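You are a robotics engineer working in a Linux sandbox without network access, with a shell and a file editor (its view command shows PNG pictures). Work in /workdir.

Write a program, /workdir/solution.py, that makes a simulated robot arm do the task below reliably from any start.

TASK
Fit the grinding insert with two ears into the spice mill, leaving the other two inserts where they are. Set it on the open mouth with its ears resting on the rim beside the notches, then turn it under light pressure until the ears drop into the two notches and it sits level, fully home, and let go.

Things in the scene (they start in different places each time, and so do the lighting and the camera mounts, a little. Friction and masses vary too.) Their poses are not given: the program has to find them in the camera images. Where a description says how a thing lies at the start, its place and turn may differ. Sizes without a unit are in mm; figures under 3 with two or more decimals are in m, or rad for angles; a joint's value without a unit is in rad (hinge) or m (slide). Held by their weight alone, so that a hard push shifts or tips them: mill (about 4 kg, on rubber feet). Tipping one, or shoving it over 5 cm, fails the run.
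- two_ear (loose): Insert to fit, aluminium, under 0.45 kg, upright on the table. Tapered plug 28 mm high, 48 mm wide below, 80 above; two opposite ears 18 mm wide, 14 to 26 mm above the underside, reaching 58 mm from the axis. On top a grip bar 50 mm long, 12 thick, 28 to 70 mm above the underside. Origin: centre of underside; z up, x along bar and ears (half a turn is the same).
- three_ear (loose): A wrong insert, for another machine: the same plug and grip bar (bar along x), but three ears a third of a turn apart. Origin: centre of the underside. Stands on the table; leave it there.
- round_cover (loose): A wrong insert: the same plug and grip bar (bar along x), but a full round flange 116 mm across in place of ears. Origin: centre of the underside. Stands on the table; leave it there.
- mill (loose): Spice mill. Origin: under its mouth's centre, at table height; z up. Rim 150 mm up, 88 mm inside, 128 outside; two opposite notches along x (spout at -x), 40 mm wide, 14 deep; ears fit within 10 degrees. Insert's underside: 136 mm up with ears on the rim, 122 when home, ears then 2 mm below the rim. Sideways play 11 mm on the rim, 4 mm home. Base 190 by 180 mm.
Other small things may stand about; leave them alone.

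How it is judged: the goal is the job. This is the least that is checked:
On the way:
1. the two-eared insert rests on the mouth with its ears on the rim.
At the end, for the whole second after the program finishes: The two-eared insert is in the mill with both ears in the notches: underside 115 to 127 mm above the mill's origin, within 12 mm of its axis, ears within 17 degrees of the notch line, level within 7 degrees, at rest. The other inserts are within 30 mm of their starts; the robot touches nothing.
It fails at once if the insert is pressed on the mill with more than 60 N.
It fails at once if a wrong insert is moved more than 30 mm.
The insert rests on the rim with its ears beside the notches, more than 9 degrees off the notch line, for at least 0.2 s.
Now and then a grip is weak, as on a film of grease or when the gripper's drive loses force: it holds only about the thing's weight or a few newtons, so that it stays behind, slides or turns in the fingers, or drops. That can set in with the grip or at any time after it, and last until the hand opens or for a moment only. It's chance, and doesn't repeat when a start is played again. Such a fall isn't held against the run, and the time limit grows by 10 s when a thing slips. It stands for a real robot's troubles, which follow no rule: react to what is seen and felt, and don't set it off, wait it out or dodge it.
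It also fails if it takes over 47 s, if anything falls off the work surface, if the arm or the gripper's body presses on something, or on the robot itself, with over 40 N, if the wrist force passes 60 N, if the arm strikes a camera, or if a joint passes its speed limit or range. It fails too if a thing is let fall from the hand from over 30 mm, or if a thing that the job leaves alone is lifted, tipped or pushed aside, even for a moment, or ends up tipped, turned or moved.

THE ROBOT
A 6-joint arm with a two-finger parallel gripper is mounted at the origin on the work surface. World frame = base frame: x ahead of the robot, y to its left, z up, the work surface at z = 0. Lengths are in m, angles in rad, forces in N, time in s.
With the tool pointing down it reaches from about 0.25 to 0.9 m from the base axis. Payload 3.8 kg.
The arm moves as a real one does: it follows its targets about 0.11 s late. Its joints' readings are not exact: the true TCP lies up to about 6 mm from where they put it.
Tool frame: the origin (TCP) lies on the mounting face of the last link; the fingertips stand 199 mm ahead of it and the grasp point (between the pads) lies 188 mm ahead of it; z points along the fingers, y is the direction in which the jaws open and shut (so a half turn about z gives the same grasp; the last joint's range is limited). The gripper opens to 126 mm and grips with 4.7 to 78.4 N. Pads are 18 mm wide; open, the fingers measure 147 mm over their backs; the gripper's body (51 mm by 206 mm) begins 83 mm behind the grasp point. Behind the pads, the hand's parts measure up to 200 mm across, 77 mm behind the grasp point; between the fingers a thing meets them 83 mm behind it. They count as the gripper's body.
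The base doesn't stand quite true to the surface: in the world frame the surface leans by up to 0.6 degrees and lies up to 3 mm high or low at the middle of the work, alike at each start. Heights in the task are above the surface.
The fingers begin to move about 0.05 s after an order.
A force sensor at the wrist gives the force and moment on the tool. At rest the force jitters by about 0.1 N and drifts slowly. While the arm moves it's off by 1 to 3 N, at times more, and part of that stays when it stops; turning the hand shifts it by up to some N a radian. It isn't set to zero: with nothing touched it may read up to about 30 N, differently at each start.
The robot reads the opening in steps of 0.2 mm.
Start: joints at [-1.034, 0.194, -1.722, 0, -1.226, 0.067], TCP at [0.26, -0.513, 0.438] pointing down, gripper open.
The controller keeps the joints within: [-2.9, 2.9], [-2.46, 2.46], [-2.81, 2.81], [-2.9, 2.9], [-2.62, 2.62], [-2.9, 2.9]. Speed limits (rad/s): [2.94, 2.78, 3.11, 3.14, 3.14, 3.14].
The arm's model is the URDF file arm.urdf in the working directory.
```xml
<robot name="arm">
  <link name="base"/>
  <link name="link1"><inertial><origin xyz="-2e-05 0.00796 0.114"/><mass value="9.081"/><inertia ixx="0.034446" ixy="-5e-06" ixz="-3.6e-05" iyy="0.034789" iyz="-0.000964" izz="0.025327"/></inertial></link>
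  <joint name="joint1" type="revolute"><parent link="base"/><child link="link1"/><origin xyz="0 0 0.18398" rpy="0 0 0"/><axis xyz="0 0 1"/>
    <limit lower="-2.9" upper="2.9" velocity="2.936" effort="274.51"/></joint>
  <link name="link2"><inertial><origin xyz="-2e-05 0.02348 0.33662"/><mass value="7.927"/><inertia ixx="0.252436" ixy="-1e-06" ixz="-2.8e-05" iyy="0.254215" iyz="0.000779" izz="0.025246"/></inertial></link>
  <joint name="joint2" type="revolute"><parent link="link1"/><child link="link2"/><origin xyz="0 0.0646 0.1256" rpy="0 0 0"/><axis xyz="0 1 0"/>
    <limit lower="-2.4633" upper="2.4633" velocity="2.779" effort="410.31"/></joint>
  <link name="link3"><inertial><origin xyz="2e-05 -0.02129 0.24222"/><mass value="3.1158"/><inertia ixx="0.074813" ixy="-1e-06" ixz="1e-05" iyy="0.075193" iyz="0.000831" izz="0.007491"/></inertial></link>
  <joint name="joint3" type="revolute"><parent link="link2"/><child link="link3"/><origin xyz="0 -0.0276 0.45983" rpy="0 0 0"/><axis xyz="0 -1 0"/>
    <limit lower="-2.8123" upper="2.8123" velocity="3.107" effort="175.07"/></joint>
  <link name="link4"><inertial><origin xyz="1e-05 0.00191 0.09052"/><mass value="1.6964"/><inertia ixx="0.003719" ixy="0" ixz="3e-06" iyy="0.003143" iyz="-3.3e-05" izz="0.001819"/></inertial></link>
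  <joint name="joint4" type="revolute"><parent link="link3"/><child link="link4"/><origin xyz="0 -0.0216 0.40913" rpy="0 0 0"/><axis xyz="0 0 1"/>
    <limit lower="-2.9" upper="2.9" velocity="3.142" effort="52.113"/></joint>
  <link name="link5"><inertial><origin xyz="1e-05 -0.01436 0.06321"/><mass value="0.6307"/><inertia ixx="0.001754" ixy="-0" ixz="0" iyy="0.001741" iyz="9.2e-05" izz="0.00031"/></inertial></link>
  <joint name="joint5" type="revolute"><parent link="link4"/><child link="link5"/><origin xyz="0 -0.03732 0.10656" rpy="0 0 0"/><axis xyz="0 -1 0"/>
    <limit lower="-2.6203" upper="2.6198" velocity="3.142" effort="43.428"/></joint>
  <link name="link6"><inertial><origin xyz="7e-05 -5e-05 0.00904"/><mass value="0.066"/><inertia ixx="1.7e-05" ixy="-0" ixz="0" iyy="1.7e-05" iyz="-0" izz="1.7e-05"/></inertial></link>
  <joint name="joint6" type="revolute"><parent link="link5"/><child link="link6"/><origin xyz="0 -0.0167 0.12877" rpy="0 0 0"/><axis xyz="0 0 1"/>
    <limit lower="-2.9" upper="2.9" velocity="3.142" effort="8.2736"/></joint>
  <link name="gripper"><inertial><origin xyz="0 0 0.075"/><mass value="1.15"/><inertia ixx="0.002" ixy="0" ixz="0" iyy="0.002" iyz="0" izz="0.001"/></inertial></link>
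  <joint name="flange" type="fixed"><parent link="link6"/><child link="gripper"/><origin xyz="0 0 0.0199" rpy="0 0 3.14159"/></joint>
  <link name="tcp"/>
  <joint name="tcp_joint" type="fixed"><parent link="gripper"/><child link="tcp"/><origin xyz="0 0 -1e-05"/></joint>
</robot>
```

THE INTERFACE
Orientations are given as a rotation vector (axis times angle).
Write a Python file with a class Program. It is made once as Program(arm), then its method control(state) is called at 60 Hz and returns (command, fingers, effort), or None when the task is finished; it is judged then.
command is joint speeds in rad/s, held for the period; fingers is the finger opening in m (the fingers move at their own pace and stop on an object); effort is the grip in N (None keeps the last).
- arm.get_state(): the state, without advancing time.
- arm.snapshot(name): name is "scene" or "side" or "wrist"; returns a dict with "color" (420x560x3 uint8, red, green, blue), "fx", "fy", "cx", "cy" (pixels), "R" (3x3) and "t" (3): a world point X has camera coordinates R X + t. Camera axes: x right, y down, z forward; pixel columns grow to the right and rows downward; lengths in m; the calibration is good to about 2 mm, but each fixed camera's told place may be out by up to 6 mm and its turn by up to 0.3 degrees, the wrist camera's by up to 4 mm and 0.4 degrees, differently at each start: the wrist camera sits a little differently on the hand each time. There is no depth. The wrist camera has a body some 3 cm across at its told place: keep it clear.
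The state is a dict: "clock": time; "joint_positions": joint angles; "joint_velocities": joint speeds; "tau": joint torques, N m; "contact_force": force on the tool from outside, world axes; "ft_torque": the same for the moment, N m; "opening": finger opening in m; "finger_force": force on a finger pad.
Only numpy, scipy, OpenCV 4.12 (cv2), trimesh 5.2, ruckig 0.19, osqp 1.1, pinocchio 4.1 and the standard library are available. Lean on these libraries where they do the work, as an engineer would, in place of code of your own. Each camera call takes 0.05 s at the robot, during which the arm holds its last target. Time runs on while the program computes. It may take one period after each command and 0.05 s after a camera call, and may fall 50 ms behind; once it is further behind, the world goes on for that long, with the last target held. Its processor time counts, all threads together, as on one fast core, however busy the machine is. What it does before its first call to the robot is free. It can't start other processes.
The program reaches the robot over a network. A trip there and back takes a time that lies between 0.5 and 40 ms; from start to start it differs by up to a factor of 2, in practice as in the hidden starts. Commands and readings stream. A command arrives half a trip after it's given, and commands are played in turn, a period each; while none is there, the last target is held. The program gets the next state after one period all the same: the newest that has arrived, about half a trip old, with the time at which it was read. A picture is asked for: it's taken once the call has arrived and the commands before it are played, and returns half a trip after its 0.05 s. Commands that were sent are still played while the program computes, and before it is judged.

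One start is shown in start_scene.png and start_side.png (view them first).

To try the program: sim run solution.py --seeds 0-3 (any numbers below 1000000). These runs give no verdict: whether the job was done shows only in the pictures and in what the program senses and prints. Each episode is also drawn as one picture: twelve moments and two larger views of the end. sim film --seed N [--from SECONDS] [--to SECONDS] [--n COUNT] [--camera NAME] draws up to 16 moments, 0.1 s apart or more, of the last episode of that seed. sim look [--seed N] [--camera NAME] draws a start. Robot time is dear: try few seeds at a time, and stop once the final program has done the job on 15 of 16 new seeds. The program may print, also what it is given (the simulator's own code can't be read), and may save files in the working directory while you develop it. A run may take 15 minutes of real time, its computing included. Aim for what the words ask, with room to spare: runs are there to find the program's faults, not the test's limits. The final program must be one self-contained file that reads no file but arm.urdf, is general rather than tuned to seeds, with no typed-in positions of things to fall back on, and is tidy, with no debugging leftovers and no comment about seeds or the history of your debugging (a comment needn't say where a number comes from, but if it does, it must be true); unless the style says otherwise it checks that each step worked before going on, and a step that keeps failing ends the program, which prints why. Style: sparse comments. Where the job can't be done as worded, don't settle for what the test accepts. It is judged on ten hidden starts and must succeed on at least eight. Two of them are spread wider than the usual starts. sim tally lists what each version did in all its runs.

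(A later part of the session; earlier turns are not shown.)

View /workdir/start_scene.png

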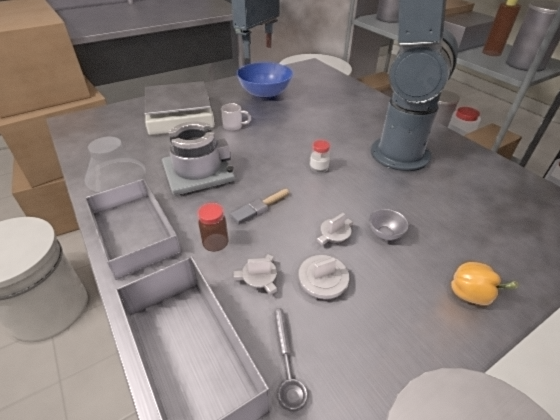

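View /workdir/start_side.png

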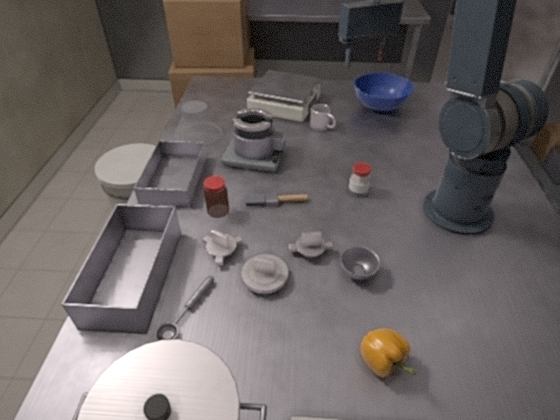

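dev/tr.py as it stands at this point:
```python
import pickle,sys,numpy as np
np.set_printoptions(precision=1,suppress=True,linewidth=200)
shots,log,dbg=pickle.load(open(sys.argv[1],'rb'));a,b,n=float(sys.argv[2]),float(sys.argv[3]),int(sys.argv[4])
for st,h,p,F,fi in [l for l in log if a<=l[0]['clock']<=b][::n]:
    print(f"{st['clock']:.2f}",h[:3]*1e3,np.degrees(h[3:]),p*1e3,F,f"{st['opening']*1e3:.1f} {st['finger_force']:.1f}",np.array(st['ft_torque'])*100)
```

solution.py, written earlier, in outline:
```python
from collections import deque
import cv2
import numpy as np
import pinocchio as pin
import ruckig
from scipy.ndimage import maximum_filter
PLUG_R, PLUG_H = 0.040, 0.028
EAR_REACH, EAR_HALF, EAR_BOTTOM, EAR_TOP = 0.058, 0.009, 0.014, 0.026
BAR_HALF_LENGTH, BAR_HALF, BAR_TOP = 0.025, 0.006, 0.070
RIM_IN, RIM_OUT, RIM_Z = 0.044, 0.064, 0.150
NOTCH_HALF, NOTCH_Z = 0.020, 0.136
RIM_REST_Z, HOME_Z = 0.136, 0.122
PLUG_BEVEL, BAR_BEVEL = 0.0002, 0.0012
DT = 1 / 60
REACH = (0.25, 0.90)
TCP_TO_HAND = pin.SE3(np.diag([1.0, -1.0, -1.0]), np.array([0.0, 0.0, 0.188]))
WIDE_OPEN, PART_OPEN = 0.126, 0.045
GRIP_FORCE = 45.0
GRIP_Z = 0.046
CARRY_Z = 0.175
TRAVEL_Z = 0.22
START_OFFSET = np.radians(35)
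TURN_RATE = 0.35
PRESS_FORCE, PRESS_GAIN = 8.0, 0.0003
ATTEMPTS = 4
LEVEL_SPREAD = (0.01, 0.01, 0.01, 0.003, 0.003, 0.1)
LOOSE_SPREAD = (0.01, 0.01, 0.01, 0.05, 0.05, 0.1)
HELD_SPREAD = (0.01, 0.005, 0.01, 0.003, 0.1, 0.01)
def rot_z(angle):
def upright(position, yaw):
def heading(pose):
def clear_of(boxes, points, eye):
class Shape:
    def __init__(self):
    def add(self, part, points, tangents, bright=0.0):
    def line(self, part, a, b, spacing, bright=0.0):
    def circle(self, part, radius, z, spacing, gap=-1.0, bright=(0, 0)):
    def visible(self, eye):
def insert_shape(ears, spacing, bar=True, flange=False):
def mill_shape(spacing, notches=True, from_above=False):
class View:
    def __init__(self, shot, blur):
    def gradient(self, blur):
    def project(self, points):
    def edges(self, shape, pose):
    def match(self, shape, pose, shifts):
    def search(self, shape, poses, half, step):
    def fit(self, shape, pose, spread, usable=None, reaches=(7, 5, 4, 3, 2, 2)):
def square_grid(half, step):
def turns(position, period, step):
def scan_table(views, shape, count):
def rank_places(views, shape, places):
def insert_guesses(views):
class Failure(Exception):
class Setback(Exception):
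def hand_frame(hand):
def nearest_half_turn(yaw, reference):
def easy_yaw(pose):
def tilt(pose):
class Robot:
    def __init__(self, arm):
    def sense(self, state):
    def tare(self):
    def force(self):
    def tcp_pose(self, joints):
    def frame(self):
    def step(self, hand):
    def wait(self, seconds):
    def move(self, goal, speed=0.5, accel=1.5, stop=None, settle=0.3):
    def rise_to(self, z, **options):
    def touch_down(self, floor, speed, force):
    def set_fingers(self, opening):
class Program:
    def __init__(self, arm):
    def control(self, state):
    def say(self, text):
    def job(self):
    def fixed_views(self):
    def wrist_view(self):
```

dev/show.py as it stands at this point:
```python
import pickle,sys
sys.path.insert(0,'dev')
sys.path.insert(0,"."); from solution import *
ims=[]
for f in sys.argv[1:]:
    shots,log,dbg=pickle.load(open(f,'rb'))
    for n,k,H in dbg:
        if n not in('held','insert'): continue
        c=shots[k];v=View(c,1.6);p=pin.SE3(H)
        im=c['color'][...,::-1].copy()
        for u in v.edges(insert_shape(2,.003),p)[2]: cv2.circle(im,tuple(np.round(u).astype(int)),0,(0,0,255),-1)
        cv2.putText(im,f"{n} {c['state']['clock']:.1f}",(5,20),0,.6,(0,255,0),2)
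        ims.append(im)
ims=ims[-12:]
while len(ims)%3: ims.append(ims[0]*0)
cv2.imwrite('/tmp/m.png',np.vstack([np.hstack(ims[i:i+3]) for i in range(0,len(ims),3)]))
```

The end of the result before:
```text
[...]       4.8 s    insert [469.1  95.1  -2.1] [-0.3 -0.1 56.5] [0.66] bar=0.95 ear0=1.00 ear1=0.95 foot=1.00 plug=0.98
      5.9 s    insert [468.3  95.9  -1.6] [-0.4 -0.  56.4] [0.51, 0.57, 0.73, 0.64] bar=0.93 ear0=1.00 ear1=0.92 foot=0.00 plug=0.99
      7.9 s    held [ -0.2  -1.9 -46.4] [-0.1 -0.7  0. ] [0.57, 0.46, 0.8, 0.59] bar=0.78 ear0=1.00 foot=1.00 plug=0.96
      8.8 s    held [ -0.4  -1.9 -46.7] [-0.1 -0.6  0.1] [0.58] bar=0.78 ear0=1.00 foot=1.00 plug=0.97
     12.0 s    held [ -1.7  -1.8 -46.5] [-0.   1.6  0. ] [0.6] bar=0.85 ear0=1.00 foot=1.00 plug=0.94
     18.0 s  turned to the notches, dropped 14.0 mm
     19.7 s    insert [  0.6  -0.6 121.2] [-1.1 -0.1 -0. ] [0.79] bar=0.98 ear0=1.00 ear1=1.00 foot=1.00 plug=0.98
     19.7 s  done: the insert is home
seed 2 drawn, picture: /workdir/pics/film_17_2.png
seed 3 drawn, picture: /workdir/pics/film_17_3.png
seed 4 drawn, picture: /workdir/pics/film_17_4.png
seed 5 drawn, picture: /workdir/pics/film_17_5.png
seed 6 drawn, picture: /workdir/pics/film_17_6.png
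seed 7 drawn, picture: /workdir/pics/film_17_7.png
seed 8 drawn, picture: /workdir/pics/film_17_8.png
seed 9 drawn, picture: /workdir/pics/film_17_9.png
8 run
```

```bash
cd /workdir; cat > dev/held.py <<'E'
import pickle,sys,time,glob
sys.path.insert(0,'.')
from solution import *
np.set_printoptions(precision=1,suppress=True)
ims=[]
for f in sys.argv[1:]:
    shots,log,dbg=pickle.load(open(f,'rb'))
    for n,k,H in dbg:
        if n!='held': continue
        c=shots[k];v=View(c,1.6)
        im=cv2.resize(c['color'][...,::-1],None,fx=3,fy=3,interpolation=cv2.INTER_CUBIC)
        for u in v.edges(insert_shape(2,.002),pin.SE3(H))[2]: cv2.circle(im,tuple(np.round(u*3+1).astype(int)),1,(0,0,255),-1)
        ims.append(im[330:1050,600:1230])
cv2.imwrite('/tmp/m.png',np.vstack([np.hstack(ims[:3]),np.hstack(ims[3:6])]))
E
python3 dev/held.py data/run_4596645164.pkl data/run_4596573649.pkl
python3 - <<'E'
import pickle,numpy as np
for f in ['4596573649','4621788989','4623893194','4621212789']:
    s,log,d=pickle.load(open(f'/workdir/data/run_{f}.pkl','rb'))
    F=np.array([l[3] for l in log]);k=np.linalg.norm(F,axis=1).argmax();print(f,log[k][0]['clock'],F[k])
E
python3 dev/tr.py data/run_4623893194.pkl 8.2 11.5 6;python3 dev/tr.py data/run_4621212789.pkl 7.8 8.6 3; python3 dev/tr.py data/run_4621788989.pkl 14.5 19.6 8
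```

View /tmp/m.png

```text
4596573649 15.375 [-1.38617464  2.40340634 28.41600202]
4621788989 19.275 [-3.17534119  2.05897666 23.22150194]
4623893194 22.725 [-3.86382828  0.76226683 22.91594964]
4621212789 15.1583 [-2.30589178  2.01435721 18.94011637]
8.20 [495.7 358.6  46. ] [118.2   0. ] [496.9 359.6  50. ] [ 0.1 -1.8  0.1] 45.0 0.0 [-22.7   2.3   0.3]
8.30 [495.7 358.6  44. ] [118.2   0. ] [496.6 359.3  47.7] [ 0.9 -1.2 -0.3] 45.0 0.0 [-23.6   2.4  -0.3]
8.40 [495.7 358.6  44. ] [118.2   0. ] [496.2 359.   45.4] [ 0.6 -1.2 -0.9] 42.5 0.0 [-24.1   3.    0.3]
8.50 [495.7 358.6  44. ] [118.2   0. ] [496.  358.8  44.4] [ 0.6 -1.2 -0.7] 24.3 0.0 [-23.5   2.8   0.4]
8.60 [495.7 358.6  44. ] [118.2   0. ] [496.2 359.   44.5] [-0.3 -1.9  1.4] 11.8 45.0 [-22.7  -3.3   0.5]
8.82 [495.7 358.6  44.2] [118.2   0. ] [496.2 359.   44.5] [ 1.  -1.1  0.2] 11.8 21.6 [-17.6 -11.6   0. ]
8.92 [495.7 358.6  47. ] [118.2   0. ] [496.2 359.   44.4] [ 1.  -1.   0.5] 11.8 20.2 [-17.5 -11.2   0.5]
9.02 [495.7 358.6  53.6] [118.2   0. ] [496.2 359.   44.5] [ 0.9 -1.2  0.5] 11.8 20.2 [-17.3 -10.2  -0.2]
9.12 [495.7 358.6  60.4] [118.2   0. ] [494.4 357.5  46.6] [ 0.6 -1.9 -2.4] 11.8 20.2 [-23.3   1.    0.5]
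9.22 [495.7 358.6  63.7] [118.2   0. ] [493.2 356.5  53.7] [ 0.2 -1.4 -3.1] 11.8 20.2 [-24.1   2.6   0.2]
9.32 [495.7 358.6  64. ] [118.2   0. ] [494.3 357.4  61. ] [ 0.6 -1.  -1.3] 11.8 20.2 [-24.8   3.7   0.5]
9.42 [495.7 358.6  64. ] [118.2   0. ] [495.9 358.7  64.3] [ 1.1 -1.3 -1.9] 11.8 20.2 [-21.7   0.6  -0.1]
9.52 [495.7 358.6  64. ] [118.2   0. ] [496.1 358.9  64.6] [ 0.3 -1.  -2.4] 11.8 20.2 [-22.8   1.6  -1.1]
9.62 [495.7 358.6  63.6] [118.2   0. ] [496.  358.8  64.7] [0. 0. 0.] 11.8 20.2 [-22.8   0.2  -0.3]
9.82 [495.7 358.6  61.1] [118.2   0. ] [496.2 359.   64.9] [ 0.1 -0.1  0.1] 11.8 20.2 [-24.1   2.   -0.2]
9.93 [495.7 358.6  58.6] [118.2   0. ] [496.2 359.   64.9] [-0.2 -0.   0.1] 11.8 20.2 [-23.8   2.1   0.2]
10.03 [495.7 358.6  56.1] [118.2   0. ] [496.5 359.3  64.5] [-0.7 -0.6  3.7] 11.8 20.2 [-31.8  15.4   0.2]
10.12 [495.7 358.6  53.6] [118.2   0. ] [497.6 360.1  61.8] [-0.8  0.1  4.2] 11.8 20.2 [-29.5  14.7   0.3]
10.22 [495.7 358.6  51.1] [118.2   0. ] [497.9 360.4  58.1] [-0.7 -0.5  3.6] 11.8 20.2 [-29.2  14.9  -0.5]
10.32 [495.7 358.6  48.6] [118.2   0. ] [498.2 360.7  54.8] [-0.4  0.1  4.2] 11.8 20.2 [-28.2  14.    1.4]
10.43 [495.7 358.6  46.1] [118.2   0. ] [498.4 360.8  51.9] [0.1 0.9 3.9] 11.8 20.2 [-13.7 -16.4   0. ]
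10.53 [495.7 358.6  43.6] [118.2   0. ] [497.8 360.3  48.6] [0.4 0.7 3.5] 11.8 20.2 [-10.3 -20.4  -0.7]
10.62 [495.7 358.6  41.1] [118.2   0. ] [497.  359.7  45.6] [0.9 0.7 4.2] 11.8 20.2 [-10.7 -21.8   1.9]
10.72 [495.7 358.6  40.7] [118.2   0. ] [496.6 359.3  42.7] [0.5 0.5 3.4] 12.7 0.0 [-21.5  -0.8   0.4]
10.82 [495.7 358.6  40.7] [118.2   0. ] [495.9 358.7  41. ] [-0.1  0.   1.8] 29.1 0.0 [-24.3   3.1   1.2]
10.93 [495.7 358.6  40.7] [118.2   0. ] [495.9 358.8  40.9] [0.  0.  1.9] 42.7 0.0 [-23.4   1.4   0.4]
11.03 [495.7 358.6  40.7] [118.2   0. ] [496.  358.8  40.9] [ 0.2 -0.   2. ] 44.8 0.0 [-23.8   2.2   0.9]
11.12 [495.7 358.6  41.8] [118.2   0. ] [496.  358.8  40.9] [0.1 0.  2. ] 45.0 0.0 [-22.6   1.9  -0.2]
11.22 [495.7 358.6  52.3] [118.2   0. ] [496.  358.8  40.9] [ 0.2 -0.1  2.1] 45.0 0.0 [-23.5   2.5  -0. ]
11.32 [495.7 358.6  70.9] [118.2   0. ] [494.3 357.4  43.8] [0.7 0.8 1.1] 45.0 0.0 [-20.5  -0.5  -0.2]
11.43 [495.7 358.6  86.1] [118.2   0. ] [491.7 355.2  58.8] [-0.5 -0.7  0.7] 45.0 0.0 [-26.4   6.5   0.8]
7.80 [521.5 300.   45.6] [-33.9   0. ] [522.1 300.3  46. ] [ 0.1  0.2 -1.3] 11.8 45.0 [ 63.3  31.8 -85.4]
7.96 [521.5 300.   45.7] [-33.9   0. ] [522.1 300.4  46. ] [ 0.1  0.1 -1.3] 11.8 31.6 [ 66.4  32.8 -85. ]
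8.01 [521.5 300.   46.2] [-33.9   0. ] [522.1 300.4  46. ] [-0.   0.2 -1. ] 11.8 26.9 [ 69.   30.6 -84.9]
8.06 [521.5 300.   47.8] [-33.9   0. ] [522.1 300.4  46. ] [ 0.   0.2 -0.9] 11.8 26.4 [ 68.3  30.9 -84. ]
8.11 [521.5 300.   50.5] [-33.9   0. ] [522.1 300.4  46. ] [ 0.1  0.3 -0.9] 11.8 26.3 [ 69.6  29.8 -85.6]
8.16 [521.5 300.   54. ] [-33.9   0. ] [522.1 300.4  46. ] [-0.   0.2 -1. ] 11.8 26.3 [ 68.2  30.5 -85.4]
8.21 [521.5 300.   57.6] [-33.9   0. ] [522.  300.3  46.1] [ 0.2  0.3 -1.9] 11.8 26.3 [ 72.3  23.3 -85.5]
8.26 [521.5 300.   61. ] [-33.9   0. ] [520.8 299.5  47.5] [ 0.8  0.6 -3.6] 11.8 26.3 [ 66.9  28.1 -85.6]
8.31 [521.5 300.   63.6] [-33.9   0. ] [519.6 298.7  50.3] [-0.6 -0.5 -3.7] 11.8 45.0 [ 56.8  40.5 -86.1]
8.36 [521.5 300.   65. ] [-33.9   0. ] [519.  298.3  54. ] [-0.6 -0.5 -2.8] 11.8 45.0 [ 62.   33.9 -85. ]
8.41 [521.5 300.   65.5] [-33.9   0. ] [518.9 298.2  57.9] [-1.1 -0.3 -3.3] 11.8 45.0 [ 58.5  38.1 -85.2]
8.46 [521.5 300.   65.6] [-33.9   0. ] [519.5 298.6  61.4] [-0.7  0.2 -2.5] 11.8 45.0 [ 60.2  35.7 -86.1]
8.51 [521.5 300.   65.6] [-33.9   0. ] [520.5 299.3  63.9] [-0.4  0.4 -2.5] 11.8 45.0 [ 63.3  31.6 -85.7]
8.56 [521.5 300.   65.6] [-33.9   0. ] [521.3 299.9  65.4] [-0.   0.3 -2.1] 11.8 45.0 [ 64.6  30.3 -85.4]
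14.51 [ 452.2 -134.4  193.5] [16.8  0. ] [ 454.  -134.8  197.4] [-0.  -0.2  0.1] 11.8 44.9 [-34.7 -14.1 -15.5]
14.64 [ 452.2 -134.4  191.9] [16.8  0. ] [ 453.4 -134.7  195.2] [-0.1  0.1 -0.7] 11.8 44.9 [-34.5 -10.7 -16.8]
14.78 [ 452.2 -134.4  190.3] [16.8  0. ] [ 452.9 -134.5  192.7] [-0.1  0.1  0.1] 11.8 44.9 [-33.6 -11.4 -15.8]
14.91 [ 452.2 -134.4  188.7] [16.8  0. ] [ 452.9 -134.6  191. ] [0.2 0.  0.7] 11.8 44.9 [-34.3 -12.8 -16.3]
15.04 [ 452.2 -134.4  187.1] [16.8  0. ] [ 452.9 -134.5  189.4] [ 0.1 -0.1  0.2] 11.8 44.9 [-32.9 -11.3 -15.7]
15.18 [ 452.2 -134.4  185.5] [16.8  0. ] [ 452.8 -134.5  187.8] [ 0.3  0.3 -0.1] 11.8 44.9 [-33.6 -12.  -16. ]
15.31 [ 452.2 -134.4  183.9] [16.8  0. ] [ 452.8 -134.5  186.1] [ 0.4 -0.2  0.2] 11.8 44.9 [-34.  -11.9 -16.3]
15.44 [ 452.2 -134.4  182.3] [16.8  0. ] [ 452.8 -134.5  184.5] [-0.   0.2  0. ] 11.8 44.9 [-33.1 -11.1 -16.2]
15.57 [ 452.2 -134.4  180.7] [16.8  0. ] [ 452.8 -134.5  183. ] [-0.4 -0.1  0.6] 11.8 44.9 [-32.7  -7.  -15.8]
15.71 [ 452.2 -134.4  180.5] [16.8  0. ] [ 453.1 -134.6  182.5] [-2.7  2.5 20.6] 11.8 45.0 [ 14.5  85.4 -19.6]
15.84 [ 452.2 -134.4  181.1] [16.8  0. ] [ 453.1 -134.6  182.5] [-3.   2.4 22.1] 11.8 45.0 [ 13.2  83.9 -20. ]
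15.97 [ 452.2 -134.4  181.6] [16.8  0. ] [ 453.1 -134.6  182.5] [-2.9  2.4 22.1] 11.8 45.0 [ 13.2  85.2 -20.3]
16.11 [ 452.2 -134.4  182.2] [16.8  0. ] [ 453.1 -134.6  182.5] [-3.   2.6 22.1] 11.8 45.0 [ 13.7  84.4 -19.8]
16.24 [ 452.2 -134.4  182.8] [16.1  0. ] [ 453.1 -134.6  182.5] [-3.   2.4 22. ] 11.8 45.0 [ 13.2  84.  -20.5]
16.38 [ 452.2 -134.4  183.3] [13.4  0. ] [ 453.1 -134.6  182.5] [-0.9  0.4 19. ] 11.8 45.0 [-45.1  22.4   1.5]
16.51 [ 452.2 -134.4  183.7] [10.8  0. ] [ 453.1 -134.6  182.5] [ 0.5 -0.4 19.1] 11.8 45.0 [-51.5  15.    1.5]
16.64 [ 452.2 -134.4  184.2] [8.1 0. ] [ 453.1 -134.6  182.5] [ 0.5  0.1 18.4] 11.8 45.0 [-47.9  13.8   0.8]
16.77 [ 452.2 -134.4  184.6] [5.4 0. ] [ 453.1 -134.6  182.5] [ 0.6 -0.1 17.7] 11.8 45.0 [-41.8  13.6  -0.3]
16.91 [ 452.2 -134.4  185. ] [2.7 0. ] [ 453.1 -134.6  182.5] [ 0.  -0.4 18. ] 11.8 45.0 [-34.5  13.5  -1. ]
17.04 [ 452.2 -134.4  185.4] [0.1 0. ] [ 453.1 -134.6  182.5] [ 0.2  0.2 17.6] 11.8 45.0 [-26.8  13.2  -2.3]
17.18 [ 452.2 -134.4  185.7] [-2.6  0. ] [ 453.1 -134.6  182.5] [ 0.1 -0.  17.4] 11.8 45.0 [-25.5   9.9  -3.5]
17.31 [ 452.2 -134.4  186.1] [-5.3  0. ] [ 453.1 -134.6  182.4] [ 0.7 -0.1 15. ] 11.8 45.0 [-24.5   5.3  -6.4]
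17.44 [ 452.2 -134.4  186.2] [-8.  0.] [ 453.  -134.6  182.3] [ 0.1 -0.   8.7] 11.8 45.0 [-24.8  -4.7 -12.8]
17.57 [ 452.2 -134.4  185.2] [-10.6   0. ] [ 452.8 -134.5  182.2] [ 0.2  0.2 -0.1] 11.8 44.9 [-34.1 -13.3 -20.3]
17.71 [ 452.2 -134.4  183.6] [-13.3   0. ] [ 452.8 -134.5  182.2] [ 0.4 -0.4  0.1] 11.8 44.9 [-34.6 -13.2 -21.6]
17.84 [ 452.2 -134.4  182. ] [-16.   0.] [ 452.8 -134.5  182.2] [ 0.4 -0.1 -0.7] 11.8 44.9 [-33.9 -13.1 -21.3]
17.98 [ 452.2 -134.4  180.4] [-18.2   0. ] [ 452.8 -134.5  182.2] [1.1 0.2 0.2] 11.8 44.9 [-34.7 -13.5 -21.1]
18.11 [ 452.2 -134.4  178.8] [-18.2   0. ] [ 453.  -134.6  181.2] [0.5 0.2 0.1] 11.8 44.9 [-36.2 -12.2 -21. ]
18.24 [ 452.2 -134.4  177.2] [-18.2   0. ] [ 452.7 -134.5  179.2] [ 0.5 -0.   0.4] 11.8 44.9 [-35.1 -12.8 -20.6]
18.38 [ 452.2 -134.4  175.6] [-18.2   0. ] [ 452.8 -134.5  177.6] [-0.1  0.2  0.1] 11.8 44.9 [-35.1 -12.8 -21.2]
18.51 [ 452.2 -134.4  174. ] [-18.2   0. ] [ 452.8 -134.5  176.2] [0.1 0.1 0.3] 11.8 44.9 [-34.7 -12.9 -21.3]
18.64 [ 452.2 -134.4  172.4] [-18.2   0. ] [ 452.8 -134.5  174.6] [ 0.5 -0.1 -0.1] 11.8 44.9 [-35.8 -12.7 -21.7]
18.77 [ 452.2 -134.4  170.8] [-18.2   0. ] [ 452.8 -134.5  173. ] [ 0.3 -0.1 -0. ] 11.8 44.9 [-35.  -13.7 -21.4]
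18.91 [ 452.2 -134.4  169.2] [-18.2   0. ] [ 452.8 -134.5  171.4] [ 0.  -0.   0.4] 11.8 44.9 [-35.4 -14.1 -21.6]
19.04 [ 452.2 -134.4  167.6] [-18.2   0. ] [ 452.9 -134.5  169.8] [ 0.5 -0.2 -0.1] 11.8 44.9 [-35.2 -12.8 -21.6]
19.18 [ 452.2 -134.4  166.4] [-18.2   0. ] [ 452.9 -134.6  168.5] [-0.4  0.6  8.5] 11.8 44.9 [ -4.7  28.6 -20.9]
19.31 [ 452.2 -134.4  166.9] [-18.2   0. ] [ 453.  -134.6  168.4] [-3.2  2.1 23.1] 11.8 44.9 [ 10.4  63.9 -21.5]
19.44 [ 452.2 -134.4  167.5] [-18.2   0. ] [ 452.9 -134.6  168.4] [-3.2  2.  22.9] 11.8 44.9 [ 11.3  64.  -22. ]
19.57 [ 452.2 -134.4  168. ] [-18.2   0. ] [ 452.9 -134.6  168.4] [-3.   2.2 23.1] 11.8 44.9 [ 11.7  63.8 -20.8]
```

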